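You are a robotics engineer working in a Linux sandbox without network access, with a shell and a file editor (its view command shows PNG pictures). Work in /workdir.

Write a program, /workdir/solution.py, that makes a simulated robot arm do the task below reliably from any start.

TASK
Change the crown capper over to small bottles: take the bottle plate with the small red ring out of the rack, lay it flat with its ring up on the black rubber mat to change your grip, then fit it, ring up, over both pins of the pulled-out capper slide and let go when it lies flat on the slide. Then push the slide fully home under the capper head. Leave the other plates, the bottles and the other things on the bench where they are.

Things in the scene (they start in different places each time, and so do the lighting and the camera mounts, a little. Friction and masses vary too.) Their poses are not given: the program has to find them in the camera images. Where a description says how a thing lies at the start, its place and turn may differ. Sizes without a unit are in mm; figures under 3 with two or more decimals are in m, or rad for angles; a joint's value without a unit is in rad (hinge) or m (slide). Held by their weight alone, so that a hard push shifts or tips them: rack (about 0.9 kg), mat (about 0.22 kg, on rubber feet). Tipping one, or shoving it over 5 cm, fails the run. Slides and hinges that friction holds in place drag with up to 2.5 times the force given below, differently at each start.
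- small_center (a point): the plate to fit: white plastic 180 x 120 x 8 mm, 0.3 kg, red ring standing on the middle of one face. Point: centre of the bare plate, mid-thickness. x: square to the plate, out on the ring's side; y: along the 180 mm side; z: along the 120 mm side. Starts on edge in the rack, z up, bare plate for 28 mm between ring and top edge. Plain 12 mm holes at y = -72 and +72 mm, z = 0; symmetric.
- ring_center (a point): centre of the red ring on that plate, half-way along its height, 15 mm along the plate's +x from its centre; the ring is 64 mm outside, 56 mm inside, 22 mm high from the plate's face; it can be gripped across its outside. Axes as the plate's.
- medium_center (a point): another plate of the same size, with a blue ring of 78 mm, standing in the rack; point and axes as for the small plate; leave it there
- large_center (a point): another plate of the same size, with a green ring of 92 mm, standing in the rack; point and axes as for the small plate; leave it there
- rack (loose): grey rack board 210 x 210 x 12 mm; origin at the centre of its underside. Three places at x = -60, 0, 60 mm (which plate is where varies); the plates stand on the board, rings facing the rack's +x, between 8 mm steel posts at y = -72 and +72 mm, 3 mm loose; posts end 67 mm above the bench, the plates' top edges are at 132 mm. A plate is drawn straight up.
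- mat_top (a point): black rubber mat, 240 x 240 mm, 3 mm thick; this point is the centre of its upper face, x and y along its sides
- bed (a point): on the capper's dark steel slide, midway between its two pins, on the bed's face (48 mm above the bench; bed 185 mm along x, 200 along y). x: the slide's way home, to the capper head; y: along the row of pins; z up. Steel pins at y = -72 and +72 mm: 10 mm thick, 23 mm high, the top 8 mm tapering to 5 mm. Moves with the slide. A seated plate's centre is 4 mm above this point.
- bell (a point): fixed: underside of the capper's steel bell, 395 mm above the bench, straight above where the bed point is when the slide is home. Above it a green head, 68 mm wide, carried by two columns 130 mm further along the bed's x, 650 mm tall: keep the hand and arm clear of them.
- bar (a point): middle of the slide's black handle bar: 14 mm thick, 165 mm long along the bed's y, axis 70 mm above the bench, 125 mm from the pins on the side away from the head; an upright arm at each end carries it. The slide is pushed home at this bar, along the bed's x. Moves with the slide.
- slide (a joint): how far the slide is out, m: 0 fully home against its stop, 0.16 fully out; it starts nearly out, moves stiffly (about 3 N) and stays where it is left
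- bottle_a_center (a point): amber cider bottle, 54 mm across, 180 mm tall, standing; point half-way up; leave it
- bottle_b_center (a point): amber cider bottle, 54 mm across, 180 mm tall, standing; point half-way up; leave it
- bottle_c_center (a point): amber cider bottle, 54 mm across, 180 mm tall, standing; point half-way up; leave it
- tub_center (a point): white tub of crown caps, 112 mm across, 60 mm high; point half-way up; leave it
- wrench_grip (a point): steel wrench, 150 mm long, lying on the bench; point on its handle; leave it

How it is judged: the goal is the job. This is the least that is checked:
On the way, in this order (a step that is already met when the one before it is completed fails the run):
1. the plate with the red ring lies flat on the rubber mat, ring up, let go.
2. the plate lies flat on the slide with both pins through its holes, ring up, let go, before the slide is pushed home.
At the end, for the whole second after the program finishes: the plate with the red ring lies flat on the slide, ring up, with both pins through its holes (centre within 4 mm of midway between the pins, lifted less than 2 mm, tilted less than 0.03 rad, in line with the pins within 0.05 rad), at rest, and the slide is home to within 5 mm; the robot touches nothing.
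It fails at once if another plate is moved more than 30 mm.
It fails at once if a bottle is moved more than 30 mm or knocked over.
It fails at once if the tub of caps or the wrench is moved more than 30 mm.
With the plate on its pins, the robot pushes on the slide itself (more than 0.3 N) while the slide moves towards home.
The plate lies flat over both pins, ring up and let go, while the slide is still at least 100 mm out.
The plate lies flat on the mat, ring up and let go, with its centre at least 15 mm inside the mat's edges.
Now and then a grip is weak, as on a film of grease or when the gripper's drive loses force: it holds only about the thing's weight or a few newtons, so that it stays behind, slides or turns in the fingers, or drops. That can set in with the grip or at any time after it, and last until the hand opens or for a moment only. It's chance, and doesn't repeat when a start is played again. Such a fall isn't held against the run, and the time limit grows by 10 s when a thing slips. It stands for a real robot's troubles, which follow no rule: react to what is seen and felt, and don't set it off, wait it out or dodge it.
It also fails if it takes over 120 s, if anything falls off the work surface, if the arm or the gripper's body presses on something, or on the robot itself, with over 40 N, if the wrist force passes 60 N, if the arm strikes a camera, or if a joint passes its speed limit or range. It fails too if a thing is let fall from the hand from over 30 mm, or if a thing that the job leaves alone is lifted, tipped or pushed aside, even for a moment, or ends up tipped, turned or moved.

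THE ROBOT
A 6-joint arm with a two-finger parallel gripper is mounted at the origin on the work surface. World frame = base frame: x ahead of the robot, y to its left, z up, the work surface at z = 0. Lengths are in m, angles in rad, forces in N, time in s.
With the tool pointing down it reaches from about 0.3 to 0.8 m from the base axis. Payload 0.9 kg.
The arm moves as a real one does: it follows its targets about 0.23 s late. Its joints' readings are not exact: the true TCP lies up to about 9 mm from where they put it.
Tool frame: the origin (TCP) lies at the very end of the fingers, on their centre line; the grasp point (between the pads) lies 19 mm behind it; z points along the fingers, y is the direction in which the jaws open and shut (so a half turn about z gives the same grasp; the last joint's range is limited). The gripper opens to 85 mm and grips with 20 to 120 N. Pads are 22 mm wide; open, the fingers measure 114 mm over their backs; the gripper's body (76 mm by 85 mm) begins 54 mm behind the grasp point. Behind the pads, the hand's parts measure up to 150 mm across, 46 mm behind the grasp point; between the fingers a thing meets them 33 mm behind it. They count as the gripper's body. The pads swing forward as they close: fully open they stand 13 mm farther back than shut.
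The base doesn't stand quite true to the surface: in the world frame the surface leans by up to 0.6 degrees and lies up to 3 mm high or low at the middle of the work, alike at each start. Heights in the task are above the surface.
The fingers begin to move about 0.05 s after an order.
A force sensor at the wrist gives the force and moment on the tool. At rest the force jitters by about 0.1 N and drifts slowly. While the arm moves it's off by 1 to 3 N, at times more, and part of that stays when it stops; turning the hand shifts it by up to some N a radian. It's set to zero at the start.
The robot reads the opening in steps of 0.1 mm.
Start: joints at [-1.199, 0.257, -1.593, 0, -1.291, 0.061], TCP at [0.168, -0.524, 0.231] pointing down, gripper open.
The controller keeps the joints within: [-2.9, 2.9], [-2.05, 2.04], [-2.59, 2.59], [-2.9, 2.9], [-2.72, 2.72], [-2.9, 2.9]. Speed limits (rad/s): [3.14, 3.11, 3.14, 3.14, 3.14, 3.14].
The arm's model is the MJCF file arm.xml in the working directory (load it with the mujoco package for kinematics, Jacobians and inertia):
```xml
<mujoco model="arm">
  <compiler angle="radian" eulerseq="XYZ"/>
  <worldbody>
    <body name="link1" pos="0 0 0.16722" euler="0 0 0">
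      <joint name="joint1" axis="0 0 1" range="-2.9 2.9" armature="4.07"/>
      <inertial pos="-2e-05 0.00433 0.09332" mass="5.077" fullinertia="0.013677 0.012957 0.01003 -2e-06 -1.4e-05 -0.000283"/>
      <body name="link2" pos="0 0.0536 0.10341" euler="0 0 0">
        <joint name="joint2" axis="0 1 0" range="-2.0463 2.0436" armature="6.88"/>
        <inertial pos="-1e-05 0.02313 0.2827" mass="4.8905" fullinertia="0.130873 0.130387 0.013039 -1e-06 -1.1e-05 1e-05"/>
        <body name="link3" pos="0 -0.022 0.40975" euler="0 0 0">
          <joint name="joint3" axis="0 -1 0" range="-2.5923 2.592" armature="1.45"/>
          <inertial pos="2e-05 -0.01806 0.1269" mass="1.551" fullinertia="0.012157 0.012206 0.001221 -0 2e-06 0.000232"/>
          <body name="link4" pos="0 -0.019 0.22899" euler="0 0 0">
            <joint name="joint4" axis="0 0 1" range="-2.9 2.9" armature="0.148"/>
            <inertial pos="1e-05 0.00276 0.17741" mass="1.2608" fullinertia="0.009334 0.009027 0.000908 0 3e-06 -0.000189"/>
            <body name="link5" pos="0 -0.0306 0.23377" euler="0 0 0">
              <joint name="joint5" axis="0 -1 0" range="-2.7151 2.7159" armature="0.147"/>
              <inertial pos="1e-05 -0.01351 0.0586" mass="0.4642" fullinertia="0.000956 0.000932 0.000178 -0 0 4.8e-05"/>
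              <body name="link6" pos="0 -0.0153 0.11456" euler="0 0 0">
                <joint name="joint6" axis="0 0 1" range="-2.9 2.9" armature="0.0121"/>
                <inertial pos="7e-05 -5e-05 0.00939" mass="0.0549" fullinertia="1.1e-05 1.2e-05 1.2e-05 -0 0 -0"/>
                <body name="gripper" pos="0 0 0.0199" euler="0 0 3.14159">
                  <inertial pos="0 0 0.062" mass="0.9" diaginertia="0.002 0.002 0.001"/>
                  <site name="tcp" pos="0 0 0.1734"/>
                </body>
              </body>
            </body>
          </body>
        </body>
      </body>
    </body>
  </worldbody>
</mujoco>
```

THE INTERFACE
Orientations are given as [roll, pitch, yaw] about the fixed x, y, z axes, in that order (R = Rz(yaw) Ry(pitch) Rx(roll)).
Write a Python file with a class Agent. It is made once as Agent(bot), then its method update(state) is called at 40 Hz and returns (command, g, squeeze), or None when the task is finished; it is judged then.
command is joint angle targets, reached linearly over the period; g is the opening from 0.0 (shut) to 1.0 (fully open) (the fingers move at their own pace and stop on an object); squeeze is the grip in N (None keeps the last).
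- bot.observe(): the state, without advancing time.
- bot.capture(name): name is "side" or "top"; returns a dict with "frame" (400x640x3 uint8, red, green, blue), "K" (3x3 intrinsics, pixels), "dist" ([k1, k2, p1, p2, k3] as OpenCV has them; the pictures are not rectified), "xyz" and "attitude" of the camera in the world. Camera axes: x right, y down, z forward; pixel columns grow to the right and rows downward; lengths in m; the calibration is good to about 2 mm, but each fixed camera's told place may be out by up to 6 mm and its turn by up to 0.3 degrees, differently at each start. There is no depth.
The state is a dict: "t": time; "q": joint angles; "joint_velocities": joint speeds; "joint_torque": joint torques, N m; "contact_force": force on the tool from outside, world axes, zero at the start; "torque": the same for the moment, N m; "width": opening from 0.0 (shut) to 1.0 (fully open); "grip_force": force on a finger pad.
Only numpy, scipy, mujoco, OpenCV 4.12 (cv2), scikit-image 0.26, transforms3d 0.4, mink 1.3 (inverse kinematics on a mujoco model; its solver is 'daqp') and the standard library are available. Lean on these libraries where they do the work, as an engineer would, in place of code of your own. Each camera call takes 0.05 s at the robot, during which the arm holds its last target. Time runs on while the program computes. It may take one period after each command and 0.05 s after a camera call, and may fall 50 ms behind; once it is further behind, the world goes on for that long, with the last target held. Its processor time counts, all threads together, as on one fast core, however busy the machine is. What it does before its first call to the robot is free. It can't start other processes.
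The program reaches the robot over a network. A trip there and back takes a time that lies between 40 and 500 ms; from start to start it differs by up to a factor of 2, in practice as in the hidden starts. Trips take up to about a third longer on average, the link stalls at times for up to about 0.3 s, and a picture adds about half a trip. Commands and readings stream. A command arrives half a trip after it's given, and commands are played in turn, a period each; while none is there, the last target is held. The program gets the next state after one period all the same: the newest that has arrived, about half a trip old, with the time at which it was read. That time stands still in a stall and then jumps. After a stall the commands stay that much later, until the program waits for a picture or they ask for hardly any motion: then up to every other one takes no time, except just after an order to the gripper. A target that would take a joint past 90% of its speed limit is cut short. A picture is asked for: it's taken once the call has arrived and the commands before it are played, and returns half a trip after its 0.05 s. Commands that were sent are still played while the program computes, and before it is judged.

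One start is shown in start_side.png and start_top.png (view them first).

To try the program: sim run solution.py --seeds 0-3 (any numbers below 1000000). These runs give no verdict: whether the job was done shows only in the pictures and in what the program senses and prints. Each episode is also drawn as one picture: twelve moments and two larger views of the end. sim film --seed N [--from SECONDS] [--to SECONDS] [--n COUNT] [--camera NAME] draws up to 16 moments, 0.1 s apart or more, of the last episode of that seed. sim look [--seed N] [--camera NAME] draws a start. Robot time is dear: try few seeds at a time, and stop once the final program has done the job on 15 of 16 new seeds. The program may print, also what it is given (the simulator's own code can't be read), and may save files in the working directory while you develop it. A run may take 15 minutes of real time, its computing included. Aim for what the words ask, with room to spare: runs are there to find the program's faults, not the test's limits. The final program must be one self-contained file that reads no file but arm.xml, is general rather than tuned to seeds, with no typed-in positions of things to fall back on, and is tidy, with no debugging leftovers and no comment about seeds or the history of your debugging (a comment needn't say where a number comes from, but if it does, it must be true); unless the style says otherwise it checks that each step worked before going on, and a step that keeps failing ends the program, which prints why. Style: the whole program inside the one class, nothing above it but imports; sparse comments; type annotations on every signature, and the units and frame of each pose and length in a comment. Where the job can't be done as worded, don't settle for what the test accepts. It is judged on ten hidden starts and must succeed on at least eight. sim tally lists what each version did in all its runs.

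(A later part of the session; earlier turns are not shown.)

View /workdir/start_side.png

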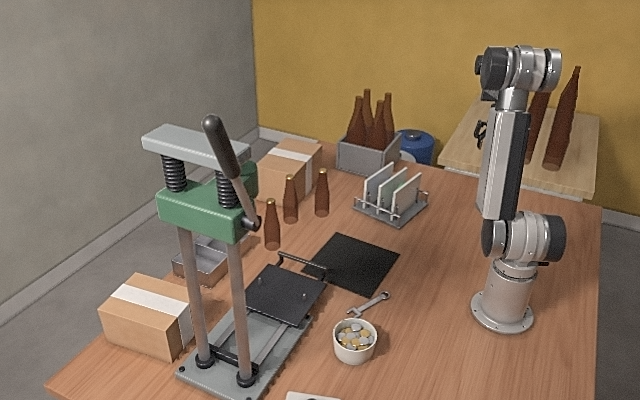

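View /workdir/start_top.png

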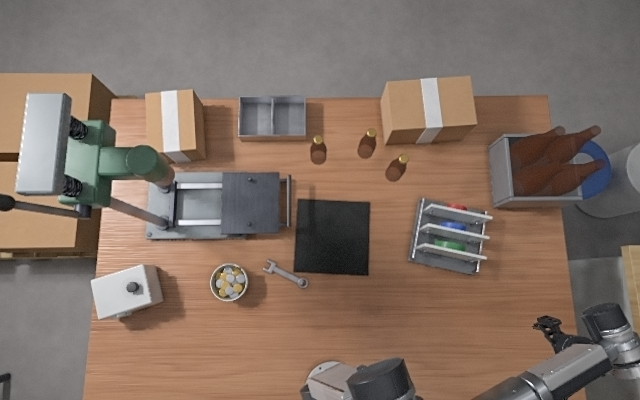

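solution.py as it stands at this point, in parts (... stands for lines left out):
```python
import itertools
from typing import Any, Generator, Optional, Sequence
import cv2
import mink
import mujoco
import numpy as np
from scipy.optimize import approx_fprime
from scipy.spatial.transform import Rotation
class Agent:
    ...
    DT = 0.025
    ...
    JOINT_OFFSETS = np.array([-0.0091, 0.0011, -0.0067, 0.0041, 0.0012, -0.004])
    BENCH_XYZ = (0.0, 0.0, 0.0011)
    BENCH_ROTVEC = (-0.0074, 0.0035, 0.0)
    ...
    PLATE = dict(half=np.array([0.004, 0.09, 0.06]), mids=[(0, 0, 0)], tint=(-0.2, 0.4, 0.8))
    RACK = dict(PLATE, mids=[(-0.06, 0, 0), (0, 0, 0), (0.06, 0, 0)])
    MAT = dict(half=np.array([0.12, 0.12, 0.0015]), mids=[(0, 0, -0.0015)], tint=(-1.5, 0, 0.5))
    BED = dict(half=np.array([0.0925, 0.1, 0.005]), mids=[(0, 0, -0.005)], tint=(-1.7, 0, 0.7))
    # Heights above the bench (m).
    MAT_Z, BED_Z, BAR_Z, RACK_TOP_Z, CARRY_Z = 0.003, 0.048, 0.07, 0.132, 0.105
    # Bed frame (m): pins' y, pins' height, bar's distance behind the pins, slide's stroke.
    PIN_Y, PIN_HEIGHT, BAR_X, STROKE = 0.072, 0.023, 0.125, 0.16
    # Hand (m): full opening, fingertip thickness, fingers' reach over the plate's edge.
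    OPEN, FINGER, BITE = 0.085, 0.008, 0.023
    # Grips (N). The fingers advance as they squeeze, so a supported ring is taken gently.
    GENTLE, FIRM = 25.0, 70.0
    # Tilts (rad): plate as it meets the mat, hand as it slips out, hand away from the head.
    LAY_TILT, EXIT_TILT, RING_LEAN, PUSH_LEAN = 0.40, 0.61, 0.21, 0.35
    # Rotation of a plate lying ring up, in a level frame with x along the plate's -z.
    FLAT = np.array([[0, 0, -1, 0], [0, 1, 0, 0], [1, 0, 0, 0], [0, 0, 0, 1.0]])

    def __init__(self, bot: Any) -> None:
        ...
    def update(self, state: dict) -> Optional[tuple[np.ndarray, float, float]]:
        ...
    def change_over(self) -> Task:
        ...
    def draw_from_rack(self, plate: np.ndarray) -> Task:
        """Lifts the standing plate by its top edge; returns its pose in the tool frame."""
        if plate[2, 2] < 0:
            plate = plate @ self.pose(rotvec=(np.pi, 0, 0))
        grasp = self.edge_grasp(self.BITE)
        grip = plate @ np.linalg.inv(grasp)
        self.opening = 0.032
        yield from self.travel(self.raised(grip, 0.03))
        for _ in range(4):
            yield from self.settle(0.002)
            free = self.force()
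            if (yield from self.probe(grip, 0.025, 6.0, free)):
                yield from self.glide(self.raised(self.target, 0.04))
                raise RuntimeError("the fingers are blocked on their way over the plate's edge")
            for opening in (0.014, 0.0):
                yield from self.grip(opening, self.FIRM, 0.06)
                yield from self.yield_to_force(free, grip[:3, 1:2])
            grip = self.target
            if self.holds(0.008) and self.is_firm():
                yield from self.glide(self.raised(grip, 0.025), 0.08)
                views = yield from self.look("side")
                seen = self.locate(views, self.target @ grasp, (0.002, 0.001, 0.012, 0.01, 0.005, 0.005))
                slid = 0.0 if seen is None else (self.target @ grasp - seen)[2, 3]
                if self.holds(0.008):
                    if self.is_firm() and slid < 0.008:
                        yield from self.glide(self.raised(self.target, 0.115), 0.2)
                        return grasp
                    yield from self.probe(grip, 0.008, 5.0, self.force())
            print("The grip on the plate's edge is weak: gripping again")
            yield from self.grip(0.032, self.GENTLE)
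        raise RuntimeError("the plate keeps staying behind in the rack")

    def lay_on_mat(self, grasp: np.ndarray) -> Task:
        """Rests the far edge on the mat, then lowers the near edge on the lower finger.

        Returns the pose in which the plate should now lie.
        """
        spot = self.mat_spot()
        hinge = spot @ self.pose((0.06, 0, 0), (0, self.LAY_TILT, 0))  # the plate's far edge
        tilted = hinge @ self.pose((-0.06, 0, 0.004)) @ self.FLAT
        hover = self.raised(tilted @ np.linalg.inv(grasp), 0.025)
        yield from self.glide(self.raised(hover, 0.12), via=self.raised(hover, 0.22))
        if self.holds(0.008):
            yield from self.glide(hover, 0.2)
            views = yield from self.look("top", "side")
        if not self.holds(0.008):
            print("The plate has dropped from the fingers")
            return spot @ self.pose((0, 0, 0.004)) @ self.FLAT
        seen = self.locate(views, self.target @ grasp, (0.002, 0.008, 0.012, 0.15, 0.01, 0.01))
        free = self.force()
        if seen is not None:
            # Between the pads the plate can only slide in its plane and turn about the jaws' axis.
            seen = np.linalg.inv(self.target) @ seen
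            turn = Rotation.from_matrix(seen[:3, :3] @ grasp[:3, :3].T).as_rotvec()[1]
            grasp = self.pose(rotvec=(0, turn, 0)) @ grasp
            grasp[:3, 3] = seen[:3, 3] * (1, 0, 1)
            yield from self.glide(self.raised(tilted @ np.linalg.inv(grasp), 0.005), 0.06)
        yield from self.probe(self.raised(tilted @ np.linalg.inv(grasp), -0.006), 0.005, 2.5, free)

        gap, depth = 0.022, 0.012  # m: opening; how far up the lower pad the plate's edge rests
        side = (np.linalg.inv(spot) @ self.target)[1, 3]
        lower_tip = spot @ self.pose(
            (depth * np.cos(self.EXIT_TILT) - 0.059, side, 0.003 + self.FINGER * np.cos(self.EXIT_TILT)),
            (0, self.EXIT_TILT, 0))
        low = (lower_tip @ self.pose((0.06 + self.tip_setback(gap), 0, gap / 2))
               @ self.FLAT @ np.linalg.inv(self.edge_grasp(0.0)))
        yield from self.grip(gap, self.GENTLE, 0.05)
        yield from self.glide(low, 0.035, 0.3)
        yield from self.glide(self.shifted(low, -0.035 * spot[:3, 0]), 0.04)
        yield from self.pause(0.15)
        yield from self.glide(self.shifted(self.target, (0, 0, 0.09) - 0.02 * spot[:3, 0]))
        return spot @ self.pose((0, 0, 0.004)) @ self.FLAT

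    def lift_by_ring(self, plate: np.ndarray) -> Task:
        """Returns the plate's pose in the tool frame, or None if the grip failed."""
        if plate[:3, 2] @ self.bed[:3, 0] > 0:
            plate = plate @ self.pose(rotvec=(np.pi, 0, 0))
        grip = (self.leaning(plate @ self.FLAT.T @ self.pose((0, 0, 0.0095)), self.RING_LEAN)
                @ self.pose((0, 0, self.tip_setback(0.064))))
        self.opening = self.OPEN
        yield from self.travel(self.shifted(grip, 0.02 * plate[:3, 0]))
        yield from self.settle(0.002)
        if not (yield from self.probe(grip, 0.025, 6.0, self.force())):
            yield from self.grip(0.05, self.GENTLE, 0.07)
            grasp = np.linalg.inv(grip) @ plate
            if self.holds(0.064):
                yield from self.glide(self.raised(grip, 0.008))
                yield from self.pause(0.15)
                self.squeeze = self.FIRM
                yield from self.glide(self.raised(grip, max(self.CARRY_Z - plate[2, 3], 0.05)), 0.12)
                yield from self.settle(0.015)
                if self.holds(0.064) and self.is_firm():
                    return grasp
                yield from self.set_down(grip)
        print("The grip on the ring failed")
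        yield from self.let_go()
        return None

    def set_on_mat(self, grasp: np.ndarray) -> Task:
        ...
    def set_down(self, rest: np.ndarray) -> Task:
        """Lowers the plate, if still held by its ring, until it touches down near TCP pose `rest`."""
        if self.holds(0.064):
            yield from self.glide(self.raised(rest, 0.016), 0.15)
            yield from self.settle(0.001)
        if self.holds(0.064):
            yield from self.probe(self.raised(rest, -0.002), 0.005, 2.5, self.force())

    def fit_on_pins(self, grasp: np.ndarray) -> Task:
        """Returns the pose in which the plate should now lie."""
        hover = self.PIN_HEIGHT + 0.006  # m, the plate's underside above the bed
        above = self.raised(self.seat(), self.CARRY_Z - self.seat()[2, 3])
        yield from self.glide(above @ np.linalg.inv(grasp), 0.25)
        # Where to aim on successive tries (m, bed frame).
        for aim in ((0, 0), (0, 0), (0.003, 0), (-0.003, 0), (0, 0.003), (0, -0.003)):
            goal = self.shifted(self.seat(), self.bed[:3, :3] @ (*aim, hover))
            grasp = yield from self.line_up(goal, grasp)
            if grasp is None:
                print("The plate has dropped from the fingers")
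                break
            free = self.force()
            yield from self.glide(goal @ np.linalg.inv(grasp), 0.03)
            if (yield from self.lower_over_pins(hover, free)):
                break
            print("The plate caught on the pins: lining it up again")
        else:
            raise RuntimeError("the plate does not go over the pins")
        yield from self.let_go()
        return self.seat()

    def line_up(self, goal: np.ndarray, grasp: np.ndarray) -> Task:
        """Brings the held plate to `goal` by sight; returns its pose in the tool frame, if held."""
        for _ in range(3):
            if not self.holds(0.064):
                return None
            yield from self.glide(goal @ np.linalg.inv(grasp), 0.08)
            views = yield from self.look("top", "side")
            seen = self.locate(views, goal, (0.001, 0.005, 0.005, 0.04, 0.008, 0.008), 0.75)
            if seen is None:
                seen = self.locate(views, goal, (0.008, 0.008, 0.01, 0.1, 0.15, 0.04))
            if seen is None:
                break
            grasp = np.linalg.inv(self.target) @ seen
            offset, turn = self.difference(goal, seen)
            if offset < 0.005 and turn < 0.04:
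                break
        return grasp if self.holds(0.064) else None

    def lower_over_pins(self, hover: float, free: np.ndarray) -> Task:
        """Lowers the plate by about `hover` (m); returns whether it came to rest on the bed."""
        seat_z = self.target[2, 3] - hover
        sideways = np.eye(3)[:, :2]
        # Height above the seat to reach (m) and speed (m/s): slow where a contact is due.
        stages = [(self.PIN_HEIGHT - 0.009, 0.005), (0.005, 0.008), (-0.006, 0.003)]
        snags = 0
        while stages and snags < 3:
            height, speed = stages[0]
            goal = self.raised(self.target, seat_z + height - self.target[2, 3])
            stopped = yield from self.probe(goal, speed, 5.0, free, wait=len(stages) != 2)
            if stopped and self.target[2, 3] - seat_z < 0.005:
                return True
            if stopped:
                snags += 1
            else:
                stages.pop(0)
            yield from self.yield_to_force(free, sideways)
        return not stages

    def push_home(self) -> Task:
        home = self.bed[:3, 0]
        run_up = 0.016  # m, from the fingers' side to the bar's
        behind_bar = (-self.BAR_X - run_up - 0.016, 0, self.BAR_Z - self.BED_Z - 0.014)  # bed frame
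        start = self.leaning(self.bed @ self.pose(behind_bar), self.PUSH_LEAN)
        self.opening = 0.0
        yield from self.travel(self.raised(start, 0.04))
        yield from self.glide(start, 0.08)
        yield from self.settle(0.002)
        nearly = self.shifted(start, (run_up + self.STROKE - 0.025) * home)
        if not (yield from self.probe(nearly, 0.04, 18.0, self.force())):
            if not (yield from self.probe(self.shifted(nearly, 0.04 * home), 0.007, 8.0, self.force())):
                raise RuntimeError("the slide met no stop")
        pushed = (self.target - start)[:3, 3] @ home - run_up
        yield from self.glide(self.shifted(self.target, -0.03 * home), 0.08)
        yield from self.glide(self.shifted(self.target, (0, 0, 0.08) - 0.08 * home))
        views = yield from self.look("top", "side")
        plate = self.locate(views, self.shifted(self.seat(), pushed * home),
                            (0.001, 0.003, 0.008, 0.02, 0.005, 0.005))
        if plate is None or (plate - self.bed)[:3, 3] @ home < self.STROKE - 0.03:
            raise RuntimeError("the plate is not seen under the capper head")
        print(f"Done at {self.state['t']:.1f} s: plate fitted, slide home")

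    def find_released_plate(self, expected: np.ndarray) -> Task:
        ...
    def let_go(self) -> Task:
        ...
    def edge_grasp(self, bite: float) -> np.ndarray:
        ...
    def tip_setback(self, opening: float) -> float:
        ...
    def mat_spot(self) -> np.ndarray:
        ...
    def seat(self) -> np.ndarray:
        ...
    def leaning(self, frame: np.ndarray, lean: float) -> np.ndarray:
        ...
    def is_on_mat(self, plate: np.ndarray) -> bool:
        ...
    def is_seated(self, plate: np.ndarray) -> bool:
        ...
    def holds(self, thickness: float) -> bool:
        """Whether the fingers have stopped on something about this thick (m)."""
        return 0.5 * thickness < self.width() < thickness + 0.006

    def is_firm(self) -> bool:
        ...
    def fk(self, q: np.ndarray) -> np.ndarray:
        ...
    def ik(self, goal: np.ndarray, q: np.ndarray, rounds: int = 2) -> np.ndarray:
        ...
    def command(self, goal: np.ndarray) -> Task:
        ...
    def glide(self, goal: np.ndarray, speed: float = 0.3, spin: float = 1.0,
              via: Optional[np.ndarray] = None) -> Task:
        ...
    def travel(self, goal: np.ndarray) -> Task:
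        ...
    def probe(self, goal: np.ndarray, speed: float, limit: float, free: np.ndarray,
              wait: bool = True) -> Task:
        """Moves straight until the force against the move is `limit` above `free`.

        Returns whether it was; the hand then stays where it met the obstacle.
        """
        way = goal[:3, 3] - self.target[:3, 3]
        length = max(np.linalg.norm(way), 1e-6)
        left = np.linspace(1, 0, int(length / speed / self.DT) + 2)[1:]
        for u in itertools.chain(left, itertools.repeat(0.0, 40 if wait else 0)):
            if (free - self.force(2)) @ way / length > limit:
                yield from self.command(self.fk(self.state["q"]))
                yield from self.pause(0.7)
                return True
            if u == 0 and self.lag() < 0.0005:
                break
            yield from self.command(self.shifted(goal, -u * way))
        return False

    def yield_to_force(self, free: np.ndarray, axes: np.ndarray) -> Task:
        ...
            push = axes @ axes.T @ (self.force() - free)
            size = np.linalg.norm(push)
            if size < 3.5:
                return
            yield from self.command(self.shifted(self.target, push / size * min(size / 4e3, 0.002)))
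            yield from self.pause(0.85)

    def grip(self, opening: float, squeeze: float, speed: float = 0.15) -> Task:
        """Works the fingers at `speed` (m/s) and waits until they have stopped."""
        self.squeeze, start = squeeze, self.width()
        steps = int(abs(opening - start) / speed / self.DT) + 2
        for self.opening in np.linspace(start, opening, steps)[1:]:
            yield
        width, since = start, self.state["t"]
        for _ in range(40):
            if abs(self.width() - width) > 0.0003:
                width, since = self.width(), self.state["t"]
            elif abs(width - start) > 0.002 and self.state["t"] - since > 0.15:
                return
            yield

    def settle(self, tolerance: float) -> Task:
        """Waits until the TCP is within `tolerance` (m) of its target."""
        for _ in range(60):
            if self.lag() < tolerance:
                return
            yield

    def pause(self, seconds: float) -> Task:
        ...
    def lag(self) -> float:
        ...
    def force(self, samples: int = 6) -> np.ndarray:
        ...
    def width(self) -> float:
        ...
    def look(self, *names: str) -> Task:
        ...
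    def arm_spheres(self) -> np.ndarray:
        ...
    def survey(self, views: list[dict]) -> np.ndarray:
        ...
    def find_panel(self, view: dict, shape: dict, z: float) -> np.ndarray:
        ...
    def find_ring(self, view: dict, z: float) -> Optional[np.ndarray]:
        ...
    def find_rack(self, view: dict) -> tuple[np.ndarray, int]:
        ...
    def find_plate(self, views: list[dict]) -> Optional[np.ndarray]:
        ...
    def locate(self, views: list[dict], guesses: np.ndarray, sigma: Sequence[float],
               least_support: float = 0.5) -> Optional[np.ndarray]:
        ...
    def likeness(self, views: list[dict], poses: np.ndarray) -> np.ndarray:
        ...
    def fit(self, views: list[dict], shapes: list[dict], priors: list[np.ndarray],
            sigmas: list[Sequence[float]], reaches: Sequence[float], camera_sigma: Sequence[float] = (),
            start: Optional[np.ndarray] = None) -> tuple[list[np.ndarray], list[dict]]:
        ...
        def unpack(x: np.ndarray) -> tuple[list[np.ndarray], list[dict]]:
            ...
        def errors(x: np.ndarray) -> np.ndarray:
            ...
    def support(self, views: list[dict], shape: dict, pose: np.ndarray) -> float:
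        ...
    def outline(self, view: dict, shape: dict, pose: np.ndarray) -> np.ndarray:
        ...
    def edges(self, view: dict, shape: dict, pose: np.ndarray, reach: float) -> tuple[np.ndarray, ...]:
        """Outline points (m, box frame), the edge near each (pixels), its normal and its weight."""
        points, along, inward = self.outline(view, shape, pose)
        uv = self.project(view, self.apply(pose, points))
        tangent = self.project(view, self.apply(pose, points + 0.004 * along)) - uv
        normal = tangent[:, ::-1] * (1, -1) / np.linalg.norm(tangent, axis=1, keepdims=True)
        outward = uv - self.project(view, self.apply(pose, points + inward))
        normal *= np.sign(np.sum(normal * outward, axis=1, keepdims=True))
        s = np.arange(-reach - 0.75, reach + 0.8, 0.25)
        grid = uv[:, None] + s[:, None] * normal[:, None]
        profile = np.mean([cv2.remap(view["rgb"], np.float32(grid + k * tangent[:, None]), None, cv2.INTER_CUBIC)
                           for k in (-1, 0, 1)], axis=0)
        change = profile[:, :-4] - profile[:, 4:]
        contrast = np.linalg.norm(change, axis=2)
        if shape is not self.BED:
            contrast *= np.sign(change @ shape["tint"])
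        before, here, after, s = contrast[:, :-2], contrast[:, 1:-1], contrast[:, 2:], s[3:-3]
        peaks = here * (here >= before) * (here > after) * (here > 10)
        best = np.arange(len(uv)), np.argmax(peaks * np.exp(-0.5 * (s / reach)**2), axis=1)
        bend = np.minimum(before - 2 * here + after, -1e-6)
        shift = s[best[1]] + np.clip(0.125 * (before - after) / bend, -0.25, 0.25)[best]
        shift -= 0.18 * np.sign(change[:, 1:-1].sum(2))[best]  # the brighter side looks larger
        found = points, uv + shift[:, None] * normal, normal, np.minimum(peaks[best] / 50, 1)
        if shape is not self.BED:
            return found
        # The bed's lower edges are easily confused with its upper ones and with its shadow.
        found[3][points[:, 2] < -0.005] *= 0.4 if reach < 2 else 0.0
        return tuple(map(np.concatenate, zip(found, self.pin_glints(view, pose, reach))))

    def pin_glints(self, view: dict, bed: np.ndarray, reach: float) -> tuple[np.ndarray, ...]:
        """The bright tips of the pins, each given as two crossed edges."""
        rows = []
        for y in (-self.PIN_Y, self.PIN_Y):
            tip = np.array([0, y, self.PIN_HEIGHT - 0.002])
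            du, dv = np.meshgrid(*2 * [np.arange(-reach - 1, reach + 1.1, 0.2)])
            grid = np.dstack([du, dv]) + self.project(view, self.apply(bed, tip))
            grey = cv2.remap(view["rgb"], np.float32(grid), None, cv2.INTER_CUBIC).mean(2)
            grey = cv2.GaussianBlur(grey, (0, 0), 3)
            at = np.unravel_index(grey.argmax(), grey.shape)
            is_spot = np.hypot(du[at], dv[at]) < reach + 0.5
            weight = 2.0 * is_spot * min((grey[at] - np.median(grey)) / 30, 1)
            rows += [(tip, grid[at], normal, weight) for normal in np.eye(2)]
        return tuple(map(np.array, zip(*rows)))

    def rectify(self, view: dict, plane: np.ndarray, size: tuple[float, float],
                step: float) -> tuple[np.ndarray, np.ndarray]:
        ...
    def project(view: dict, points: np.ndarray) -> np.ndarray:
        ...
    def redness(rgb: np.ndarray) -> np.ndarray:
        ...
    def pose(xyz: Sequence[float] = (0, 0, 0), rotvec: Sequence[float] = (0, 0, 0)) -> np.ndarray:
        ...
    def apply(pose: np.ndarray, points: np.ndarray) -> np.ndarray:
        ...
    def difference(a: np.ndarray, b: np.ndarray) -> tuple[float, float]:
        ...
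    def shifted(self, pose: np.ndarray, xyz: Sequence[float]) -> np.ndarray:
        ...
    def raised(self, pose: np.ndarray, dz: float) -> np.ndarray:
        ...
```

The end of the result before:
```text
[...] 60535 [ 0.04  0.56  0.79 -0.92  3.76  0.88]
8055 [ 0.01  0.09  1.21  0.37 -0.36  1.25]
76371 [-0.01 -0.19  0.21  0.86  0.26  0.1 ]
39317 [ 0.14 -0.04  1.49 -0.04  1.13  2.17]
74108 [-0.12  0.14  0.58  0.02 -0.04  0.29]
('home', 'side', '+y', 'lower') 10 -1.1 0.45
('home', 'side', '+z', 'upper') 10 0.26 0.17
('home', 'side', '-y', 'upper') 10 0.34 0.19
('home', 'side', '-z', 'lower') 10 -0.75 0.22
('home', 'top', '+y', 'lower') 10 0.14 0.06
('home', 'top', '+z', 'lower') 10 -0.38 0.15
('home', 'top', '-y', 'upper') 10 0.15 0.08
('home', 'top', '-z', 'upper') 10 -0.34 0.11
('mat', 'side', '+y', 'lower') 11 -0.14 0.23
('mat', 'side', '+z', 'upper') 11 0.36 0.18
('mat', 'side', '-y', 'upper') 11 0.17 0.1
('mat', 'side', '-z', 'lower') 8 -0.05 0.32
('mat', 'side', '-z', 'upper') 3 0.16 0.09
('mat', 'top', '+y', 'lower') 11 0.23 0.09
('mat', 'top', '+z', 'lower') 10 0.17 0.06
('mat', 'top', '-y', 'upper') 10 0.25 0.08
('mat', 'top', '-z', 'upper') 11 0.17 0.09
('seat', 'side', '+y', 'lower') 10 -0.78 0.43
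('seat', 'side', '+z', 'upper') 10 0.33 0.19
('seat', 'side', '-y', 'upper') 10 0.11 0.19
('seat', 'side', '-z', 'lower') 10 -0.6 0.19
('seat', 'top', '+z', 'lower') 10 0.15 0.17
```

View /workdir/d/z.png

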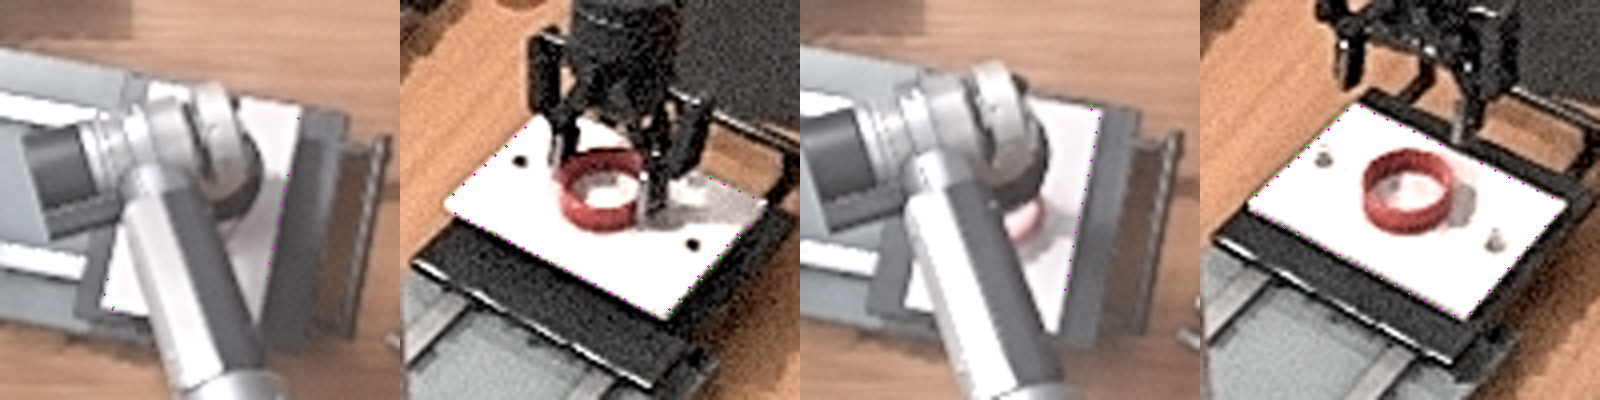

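```bash
cd /workdir; python - <<'E'
s=open('solution.py').read()
def between(a,b,new):
    global s
    i=s.index(a); j=s.index(b,i); s=s[:i]+new+s[j:]
def rep(a,b):
    global s
    assert s.count(a)==1,(a,s.count(a)); s=s.replace(a,b)
between("        found = points, uv + shift","    def pin_glints",'''        weight = np.minimum(peaks[best] / 50, 1)
        if shape is self.PLATE:
            # White blooms further, while a dim narrow side face draws the outline inwards.
            across = self.project(view, self.apply(pose, points * (-1, 1, 1))) - uv
            on_side = points[:, 0] * (pose[:3, 0] @ (view["pose"] - pose)[:3, 3]) < 0
            side = on_side * np.minimum(abs(np.sum(across * normal, axis=1)), 2.5)
            shift, weight = shift - 0.2 + 0.4 * side, weight / (1 + 0.5 * side)
        if shape is self.BED:
            # Its lower edges are easily confused with its upper ones and with its shadow.
            weight[points[:, 2] < -0.005] *= 0.4 if reach < 2 else 0.0
        found = points, uv + shift[:, None] * normal, normal, weight
        if shape is self.BED:
            found = tuple(map(np.concatenate, zip(found, self.pin_glints(view, pose, reach))))
        return found

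''')
rep("return 0.5 * thickness < self.width() < thickness + 0.006","return max(0.5 * thickness, thickness - 0.008) < self.width() < thickness + 0.006")
rep("GENTLE, FIRM = 25.0, 70.0","GENTLE, FIRM = 20.0, 70.0")
rep("self.grip(0.05, self.GENTLE, 0.07)","self.grip(0.04, self.GENTLE, 0.08)")
rep("yield from self.pause(0.15)\n                self.squeeze","yield from self.pause(0.25)\n                self.squeeze")
between("    def grip(self","    def settle",'''    def grip(self, opening: float, squeeze: float, speed: float = 0.15) -> Task:
        """Works the fingers at `speed` (m/s) until they reach `opening` (m) or press on something."""
        self.squeeze, start = squeeze, self.width()
        steps = int(abs(opening - start) / speed / self.DT) + 2
        for self.opening in np.linspace(start, opening, steps)[1:]:
            yield
        for _ in range(60):
            pressing = opening < start and self.state["grip_force"] > 0.5 * squeeze
            if pressing or abs(self.width() - opening) < 0.001:
                break
            yield
        yield from self.pause(0.15)

''')
rep("hover = self.PIN_HEIGHT + 0.006","hover = self.PIN_HEIGHT + 0.014")
between("            seen = self.locate(views, goal, (0.001, 0.005","            if seen is None:\n                break",'''            seen = self.locate(views, goal, (0.001, 0.005, 0.005, 0.04, 0.008, 0.008))
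            slipped = self.locate(views, goal, (0.008, 0.006, 0.006, 0.06, 0.15, 0.03))
            if seen is None or (slipped is not None and self.support(views, self.PLATE, slipped)
                                > self.support(views, self.PLATE, seen) + 0.12):
                seen = slipped
''')
between("        stages = [(self.PIN_HEIGHT - 0.009","    def push_home",'''        stages = [(self.PIN_HEIGHT + 0.004, 0.012), (self.PIN_HEIGHT - 0.009, 0.005),
                  (0.005, 0.008), (-0.006, 0.003)]
        snags = 0
        while stages and snags < 3:
            height, speed = stages[0]
            goal = self.raised(self.target, seat_z + height - self.target[2, 3])
            stopped = yield from self.probe(goal, speed, 5.0, free, wait=speed < 0.006, held=0.064)
            if not self.holds(0.064):
                return False
            if stopped and self.target[2, 3] - seat_z < 0.005:
                return True
            if stopped:
                snags += 1
            else:
                stages.pop(0)
            yield from self.yield_to_force(free, sideways)
        return not stages

''')
rep('''              wait: bool = True) -> Task:
        """Moves straight until the force against the move is `limit` above `free`.

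        Returns whether it was; the hand then stays where it met the obstacle.
''','''              wait: bool = True, held: float = 0.0) -> Task:
        """Moves straight at `speed` (m/s) until the opposing force is `limit` (N) above `free`.

        Returns whether it was; the hand then stays where it met the obstacle. The move also
        ends if a thing of thickness `held` (m) leaves the fingers.
''')
rep("if u == 0 and self.lag() < 0.0005:","if (u == 0 and self.lag() < 0.0005) or (held and not self.holds(held)):")
rep("0.005, 2.5, self.force())\n","0.005, 2.5, self.force(), held=0.064)\n")
rep("probe(grip, 0.008, 5.0, self.force())","probe(grip, 0.008, 5.0, self.force(), held=0.008)")
rep('''            print("The plate caught on the pins: lining it up again")''','''            print("The plate did not come to rest on the bed: lining it up again")''')
open('solution.py','w').write(s)
E
python t6.py | tail -22
```

```text
('home', 'side', '+y', 'lower') 10 -0.79 0.4
('home', 'side', '+z', 'upper') 10 -0.42 0.25
('home', 'side', '-y', 'upper') 10 0.17 0.2
('home', 'side', '-z', 'lower') 9 0.31 0.29
('home', 'top', '+y', 'lower') 10 -0.0 0.07
('home', 'top', '+z', 'lower') 10 -0.81 0.23
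('home', 'top', '-y', 'upper') 10 -0.01 0.06
('home', 'top', '-z', 'upper') 10 -0.07 0.02
('mat', 'side', '+y', 'lower') 11 0.26 0.55
('mat', 'side', '+z', 'upper') 11 0.1 0.1
('mat', 'side', '-y', 'upper') 11 -0.02 0.1
('mat', 'side', '-z', 'lower') 8 -0.02 0.17
('mat', 'side', '-z', 'upper') 3 0.02 0.08
('mat', 'top', '+y', 'lower') 11 0.08 0.08
('mat', 'top', '+z', 'lower') 10 0.02 0.06
('mat', 'top', '-y', 'upper') 10 0.07 0.07
('mat', 'top', '-z', 'upper') 11 0.02 0.05
('seat', 'side', '+y', 'lower') 10 -0.5 0.39
('seat', 'side', '+z', 'upper') 10 0.13 0.19
('seat', 'side', '-y', 'upper') 10 -0.09 0.19
('seat', 'side', '-z', 'lower') 9 -0.04 0.21
('seat', 'top', '+z', 'lower') 10 0.09 0.17
```

```bash
cd /workdir; cat > fault.py <<'E'

class Agent(Agent):
    stage = 0
    def mat_spot(s):
        spot = Base.mat_spot(s)
        return s.shifted(spot, (0, -.105, 0)) if s.stage == 0 else spot
    def lift_by_ring(s, p):
        s.stage = max(s.stage, 1)
        return (yield from super().lift_by_ring(p))
    def lower_over_pins(s, hover, free):
        s.stage += 1
        if s.stage == 2:
            s.say('FAULT aim'); yield from s.glide(s.shifted(s.target, (.005, .003, 0)))
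        if s.stage == 3:
            s.say('FAULT perch'); yield from s.glide(s.shifted(s.target, (.0, .012, -.011))); yield from s.settle(.001)
            yield from s.grip(s.OPEN, 20); return False
        return (yield from super().lower_over_pins(hover, free))
E
cat solution.py tail.py > dev.py; cat dev.py fault.py > devf.py; sim run devf.py --seeds 18-19 | cut -c1-170
```

```text
seed 18: ran (95.69 s, 0.67 s of it while the program computed)
  peaks (forces smoothed over 0.04 s; joint_speed as a share of its limit): {'wrist_N': 23.17, 'joint_speed': 0.53}
  printed:
    0.7 draw_from_rack
    5.4   probe False left 0.0 peak [-0.6 -0.6 -0.7] end [ 0.3 -0.7  0.1]
    7.7   yield [-3.7  2.6 10.3] -> [-3.   2.3 14.4] moved [-1.   0.1 -0. ] w 6.6
    9.1   locate d [ 2.2  0.1 24.3] [ 0.5 -0.3 -1.7] sup 0.78 w 6.6 f 68
    9.7 lay_on_mat
    13.7   locate d [-1.2 -1.3 -2.6] [2.  4.4 3.1] sup 1.00 w 6.6 f 69
    16.3   probe True left 6.2 peak [-4.3 -1.2  8.1] end [-3.5 -1.   7.6]
    21.0   locate d [-0.1  0.1  0.9] [ 2.7 -0.  -0.1] sup 1.00 w 21.9 f 0
    24.8   found [ 579.  -105.9    5.9] up 1.000 sup 1.00 vs spot [-0.7 -0.6  3.1] vs seat [ -45.9 -108.9  409.2] 0.811
    24.8 lift_by_ring
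    28.9   probe False left 0.0 peak [0.7 0.5 0.9] end [ 0.1 -0.1  0. ]
    31.1 set_on_mat
    34.5   probe True left 17.8 peak [-5.4 -1.4 15.3] end [-5.3 -1.5 15.2]
    37.2   locate d [ 0.   0.8 -0.1] [-8.2 -0.   0.1] sup 0.96 w 85.0 f 0
    37.2 lift_by_ring
    39.9   probe False left 0.0 peak [-0.5  0.6  0.6] end [-0.2 -0.4  0.2]
    42.1 fit_on_pins
    44.9   locate d [-1.1 -1.6 -0.2] [ 0.1  1.6 -1.4] sup 0.89 w 62.2 f 77
    44.9   locate d [-2.2 -3.2 -0.1] [ -0.9   1.  -15. ] sup 0.98 w 62.2 f 77
    45.1 FAULT aim
    46.1   probe False left 0.0 peak [-0.2 -0.2 -1. ] end [-0.  -0.4 -0.4]
    48.3   probe True left 9.1 peak [-3.2 -1.4 15.2] end [-3.  -1.4 15.1]
    49.0   probe True left 8.8 peak [-3.  -1.4 15.3] end [-3.  -1.4 15.1]
    49.7   probe True left 8.8 peak [-3.  -1.4 15.4] end [-2.9 -1.4 15.2]
    The plate did not come to rest on the bed: lining it up again
    51.4   locate d [-0.4 -0.1 -0.1] [1.9 1.9 0.6] sup 0.94 w 62.2 f 77
    51.4   locate d [-0.5 -0.2 -0. ] [1.3 7.6 2.2] sup 0.94 w 62.2 f 77
    51.6 FAULT perch
    The plate did not come to rest on the bed: lining it up again
    The plate has dropped from the fingers
    55.3   locate d [ -0.   1. -76.] [-5.6 -0.  -0. ] sup 0.95 w 85.0 f 0
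    59.7   found [529.1 389.1  51.2] up 1.000 sup 0.89 vs spot [-50.6 389.4  48.4] vs seat [ -0.6   1.8 -75.8] 0.005
    59.7 lift_by_ring
    64.9   probe False left 0.0 peak [-0.7 -0.6  0.8] end [ 0.1 -0.1  0.3]
    67.0 fit_on_pins
    69.2   locate d [-0.1 -1.2 -0.8] [-3.3 -0.1 -1.3] sup 0.89 w 62.2 f 77
    69.2   locate d [-0.4 -1.9 -0.9] [ -4.5  -3.6 -10.6] sup 0.92 w 62.2 f 77
    70.3   probe False left 0.0 peak [-0.3  0.7  0.7] end [-0.3  0.5  0.5]
    73.5   probe False left 0.0 peak [-0.4  0.7  0.7] end [-0.   0.1  0.3]
    74.6   probe False left 0.0 peak [-0.9  0.4  0. ] end [-0.4  0.2  0.1]
    77.5   probe True left 6.5 peak [-2.1 -0.5 10.3] end [-2.1 -0.6 10.2]
    80.1   locate d [ 0.  -0.5  0.2] [ 0.3  0.1 -0.1] sup 0.87 w 85.0 f 0
    80.1 push_home
    86.7   probe False left 0.0 peak [ -1.2 -10.    1. ] end [-3.3 -3.6 -0.8]
    91.6   probe True left 15.5 peak [ -6.3 -16.4   9.5] end [ -5.  -13.2   8.1]
    94.2   locate d [-0.7 -1.   0.6] [0.6 0.9 1.6] sup 0.76 w 0.0 f 0
    Done at 94.2 s: plate fitted, slide home
    id 71595
seed 19: ran (29.06 s, 0.59 s of it while the program computed)
  peaks (forces smoothed over 0.04 s; joint_speed as a share of its limit): {'wrist_N': 13.33, 'joint_speed': 0.51}
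  printed:
    1.0 draw_from_rack
    6.0   probe False left 0.0 peak [ 0.7 -0.6  1.3] end [-0.1 -0.6  0.3]
    9.5   locate d [4.6 0.6 2.4] [-3.1  1.3  1.7] sup 0.58 w 6.6 f 68
    10.1 lay_on_mat
    14.9   locate d [-0.4 -6.5 -4.9] [5.7 7.  0.6] sup 0.96 w 6.6 f 68
    17.6   probe True left 6.5 peak [-5.6 -2.3 11.6] end [-5.3 -2.5 11.2]
    22.9   locate d [-0.1  1.1 -1.6] [-6.5 -0.1 -0.1] sup 0.98 w 21.9 f 0
    Stopped at 27.4 s: the plate is not to be seen lying ring up or standing in the rack
    id 613
seed 18 drawn, picture: /workdir/pics/film_51_18.png
seed 19 drawn, picture: /workdir/pics/film_51_19.png
2 run
```

```bash
cd /workdir; python show.py 71595 log 32.5 35.5 4; python show.py 613 pic 0 6; python show.py 613 log 6 9 6
```

View /workdir/d/z.png

View /workdir/pics/film_51_19.png

```text
32.51 [580.8   0.3  26.3] [582.4  -1.9  86. ] [ 3.4  1.4 -1.9] [-11.9  18.5   7.7] [59.7 40. ] 75.7
32.58 [580.8   0.3  26.3] [581.9  -1.5  73.9] [ 3.3  2.1 -4.1] [-9.7 19.6  8.7] [59.7 40. ] 75.7
32.67 [580.8   0.3  26.3] [581.4  -1.2  56.3] [ 2.6  0.6 -2.4] [-10.5  19.2   8.3] [59.7 40. ] 75.7
32.81 [580.8   0.3  26.3] [580.7  -0.7  38.9] [ 3.2  1.4 -2.8] [-11.2  21.5   7.8] [59.7 40. ] 75.7
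32.90 [580.8   0.3  26.3] [580.7  -0.4  32.9] [ 3.   1.  -2.4] [-10.9  19.2   7.7] [59.7 40. ] 75.7
33.00 [580.8   0.3  26.3] [581.   -0.1  29.9] [ 3.4  0.8 -2.2] [-10.6  18.4   7.7] [59.7 40. ] 75.7
33.08 [580.8   0.3  26.3] [581.2   0.   28.7] [ 3.5  1.2 -2. ] [-10.9  18.5   8.2] [59.7 40. ] 75.7
33.22 [580.8   0.3  26.3] [581.1   0.2  27.5] [ 3.2  1.2 -2. ] [-10.2  19.    8. ] [59.7 40. ] 75.7
33.31 [580.8   0.3  26.1] [581.    0.2  27.1] [ 3.   1.  -1.8] [-10.7  18.1   8. ] [59.7 40. ] 75.7
33.40 [580.8   0.3  25.6] [581.    0.2  26.8] [ 2.8  1.2 -1.7] [-10.5  18.7   7.9] [59.7 40. ] 75.7
33.48 [580.8   0.3  25.1] [580.9   0.3  26.6] [ 2.9  1.1 -2.1] [-10.4  17.6   7.5] [59.7 40. ] 75.7
33.62 [580.8   0.3  24.6] [580.9   0.3  26.4] [ 3.2  1.1 -2.2] [-10.5  19.3   8. ] [59.7 40. ] 75.7
33.70 [580.8   0.3  24.1] [580.9   0.3  26.3] [ 3.3  1.1 -1.2] [-7.8 21.6  8.2] [59.7 40. ] 75.8
33.82 [580.9   0.3  26.1] [580.9   0.3  26. ] [2.5 0.5 1.8] [ 2.4 34.5  9.8] [59.7 40. ] 76.2
33.91 [580.9   0.3  26.1] [581.    0.3  26. ] [0.1 0.4 7.2] [12.8 52.5 12. ] [59.7 40. ] 76.9
34.02 [580.9   0.3  26.1] [581.    0.3  25.9] [-1.6  0.6 12.1] [24.3 72.6 13.4] [59.7 40. ] 77.6
34.11 [580.9   0.3  26.1] [581.    0.3  25.9] [-2.1 -0.  13.2] [14.3 76.1 12.6] [59.7 40. ] 77.8
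34.22 [580.9   0.3  26.1] [581.    0.3  25.9] [-2.  -0.1 13.2] [14.4 76.1 12.3] [59.7 40. ] 77.8
34.31 [580.9   0.3  26.1] [581.    0.3  25.9] [-2.2  0.  13.1] [14.3 75.7 12.3] [59.7 40. ] 77.8
34.40 [580.9   0.3  26.1] [581.    0.3  25.9] [-2.1 -0.2 13.2] [14.3 75.8 11.9] [59.7 40. ] 77.8
34.48 [580.9   0.3  26.1] [581.    0.3  25.9] [-2.1 -0.1 13.1] [14.  76.4 12.4] [59.7 63.3] 77.8
34.55 [580.9   0.3  26.1] [581.    0.3  25.9] [-1.9 -0.1 13.2] [14.  76.5 12.7] [59.7 77.8] 77.8
34.69 [580.9   0.3  26.1] [581.    0.3  25.9] [-2.1 -0.2 13.1] [14.2 76.6 12.6] [59.7 85. ] 77.8
34.76 [580.9   0.3  26.1] [581.    0.3  25.9] [-2.3 -0.1 13.3] [14.2 76.5 12.2] [59.7 85. ] 77.8
34.90 [580.9   0.3  26.1] [580.8   0.3  25.7] [2.6 0.9 0.2] [-5.7 12.6  7. ] [76.7 85. ] 0.0
35.02 [580.9   0.3  26.1] [580.9   0.3  25.7] [3.  1.1 0.6] [-5.9 10.   6.6] [85. 85.] 0.0
35.07 [580.9   0.3  26.1] [580.9   0.3  25.7] [2.9 1.  0.6] [-6.  10.2  6.4] [85. 85.] 0.0
35.17 [580.9   0.3  32.7] [580.8   0.3  25.7] [2.9 1.  0.3] [-5.9 10.4  6.2] [85. 85.] 0.0
35.30 [580.9   0.3  48.8] [580.8   0.3  25.7] [3.1 0.9 0.5] [-6.9 10.4  5.6] [85. 85.] 0.0
35.41 [580.9   0.3  68.5] [580.8   0.3  25.7] [2.9 0.9 0.5] [-6.8  9.5  6.9] [85. 85.] 0.0
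35.50 [580.9   0.3  86.1] [580.8   0.3  25.7] [3.  0.8 0.6] [-6.4 10.4  6.9] [85. 85.] 0.0
6.00 [ 528.4 -357.8  108.9] [ 528.5 -357.7  109.5] [ 0.  -0.2 -0.6] [0.8 0.2 0.7] [32. 32.] 0.0
6.12 [ 528.4 -357.8  108.9] [ 528.5 -357.7  109.3] [ 0.4 -0.2 -0.7] [ 1.4  0.3 -0. ] [32.  25.1] 0.0
6.25 [ 528.4 -357.8  108.9] [ 528.5 -357.7  109.1] [ 0.4 -0.2 -0.4] [ 1.   0.5 -0.5] [32.  16.8] 0.0
6.45 [ 528.4 -357.8  108.9] [ 528.5 -357.7  109. ] [ 0.5 -0.1 -0.4] [ 0.1 -0.2 -1.1] [30.3 14. ] 0.0
6.58 [ 528.4 -357.8  108.9] [ 528.5 -357.7  109. ] [ 0.4 -0.1 -0.1] [ 0.5  0.2 -0.3] [26. 14.] 0.0
6.65 [ 528.4 -357.8  108.9] [ 528.5 -357.7  109. ] [ 0.3 -0.2 -0.3] [ 0.6 -0.3 -0.6] [21.9 14. ] 0.0
6.90 [ 528.4 -357.8  108.9] [ 528.5 -357.7  108.9] [-0.4  0.3  0.4] [ 2.7 17.  -0.4] [14. 14.] 0.5
7.01 [ 528.4 -357.8  108.9] [ 528.5 -357.7  109. ] [-0.5  0.3  0.4] [ 2.1 18.  -0.4] [14.  11.2] 0.5
7.17 [ 528.4 -357.8  108.9] [ 528.5 -357.7  108.9] [-0.5  0.2  0.5] [ 2.1 17.4 -0.6] [14.   2.8] 0.5
7.28 [ 528.4 -357.8  108.9] [ 528.5 -357.7  109. ] [-0.3  0.2  0.5] [ 1.6 17.7 -0.5] [14.  0.] 0.5
7.40 [ 528.4 -357.8  108.9] [ 528.5 -357.7  109. ] [-0.5  0.1  0.4] [ 2.8 17.1 -0.6] [14.  0.] 0.5
7.64 [ 528.4 -357.8  108.9] [ 527.6 -357.7  109.1] [-2.5  0.  12.5] [12.3 82.9 -8.1] [6.6 0. ] 69.5
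7.78 [ 528.4 -357.8  114.6] [ 527.6 -357.7  109.1] [-2.5 -0.2 12.5] [10.5 83.2 -8.1] [6.6 0. ] 69.5
7.92 [ 528.4 -357.8  130.6] [ 527.6 -357.7  109.1] [-2.7 -0.2 12.6] [10.4 82.1 -7.9] [6.6 0. ] 69.5
8.05 [ 528.4 -357.8  133.9] [ 527.6 -357.7  109.1] [-2.5 -0.  12.4] [11.2 83.1 -8.2] [6.6 0. ] 69.5
8.22 [ 528.4 -357.8  133.9] [ 527.6 -357.7  109.1] [-2.6 -0.  12.7] [11.2 82.3 -7.8] [6.6 0. ] 69.5
8.37 [ 528.4 -357.8  133.9] [ 527.1 -357.4  109.2] [ 1.  -0.4 -2.9] [-2.5 -9.1  0.1] [6.6 0. ] 68.0
8.55 [ 528.4 -357.8  133.9] [ 526.7 -357.3  120.9] [ 0.9  0.2 -2. ] [ 1.8 -1.  -0.7] [6.6 0. ] 68.1
8.70 [ 528.4 -357.8  133.9] [ 527.7 -357.7  129.5] [-1.1 -0.4 -2.5] [ 6.6 25.7 -5. ] [6.6 0. ] 68.1
8.78 [ 528.4 -357.8  133.9] [ 527.7 -357.7  131.2] [-0.3  0.4 -3.2] [ 6.1 31.3 -4.4] [6.6 0. ] 68.1
```

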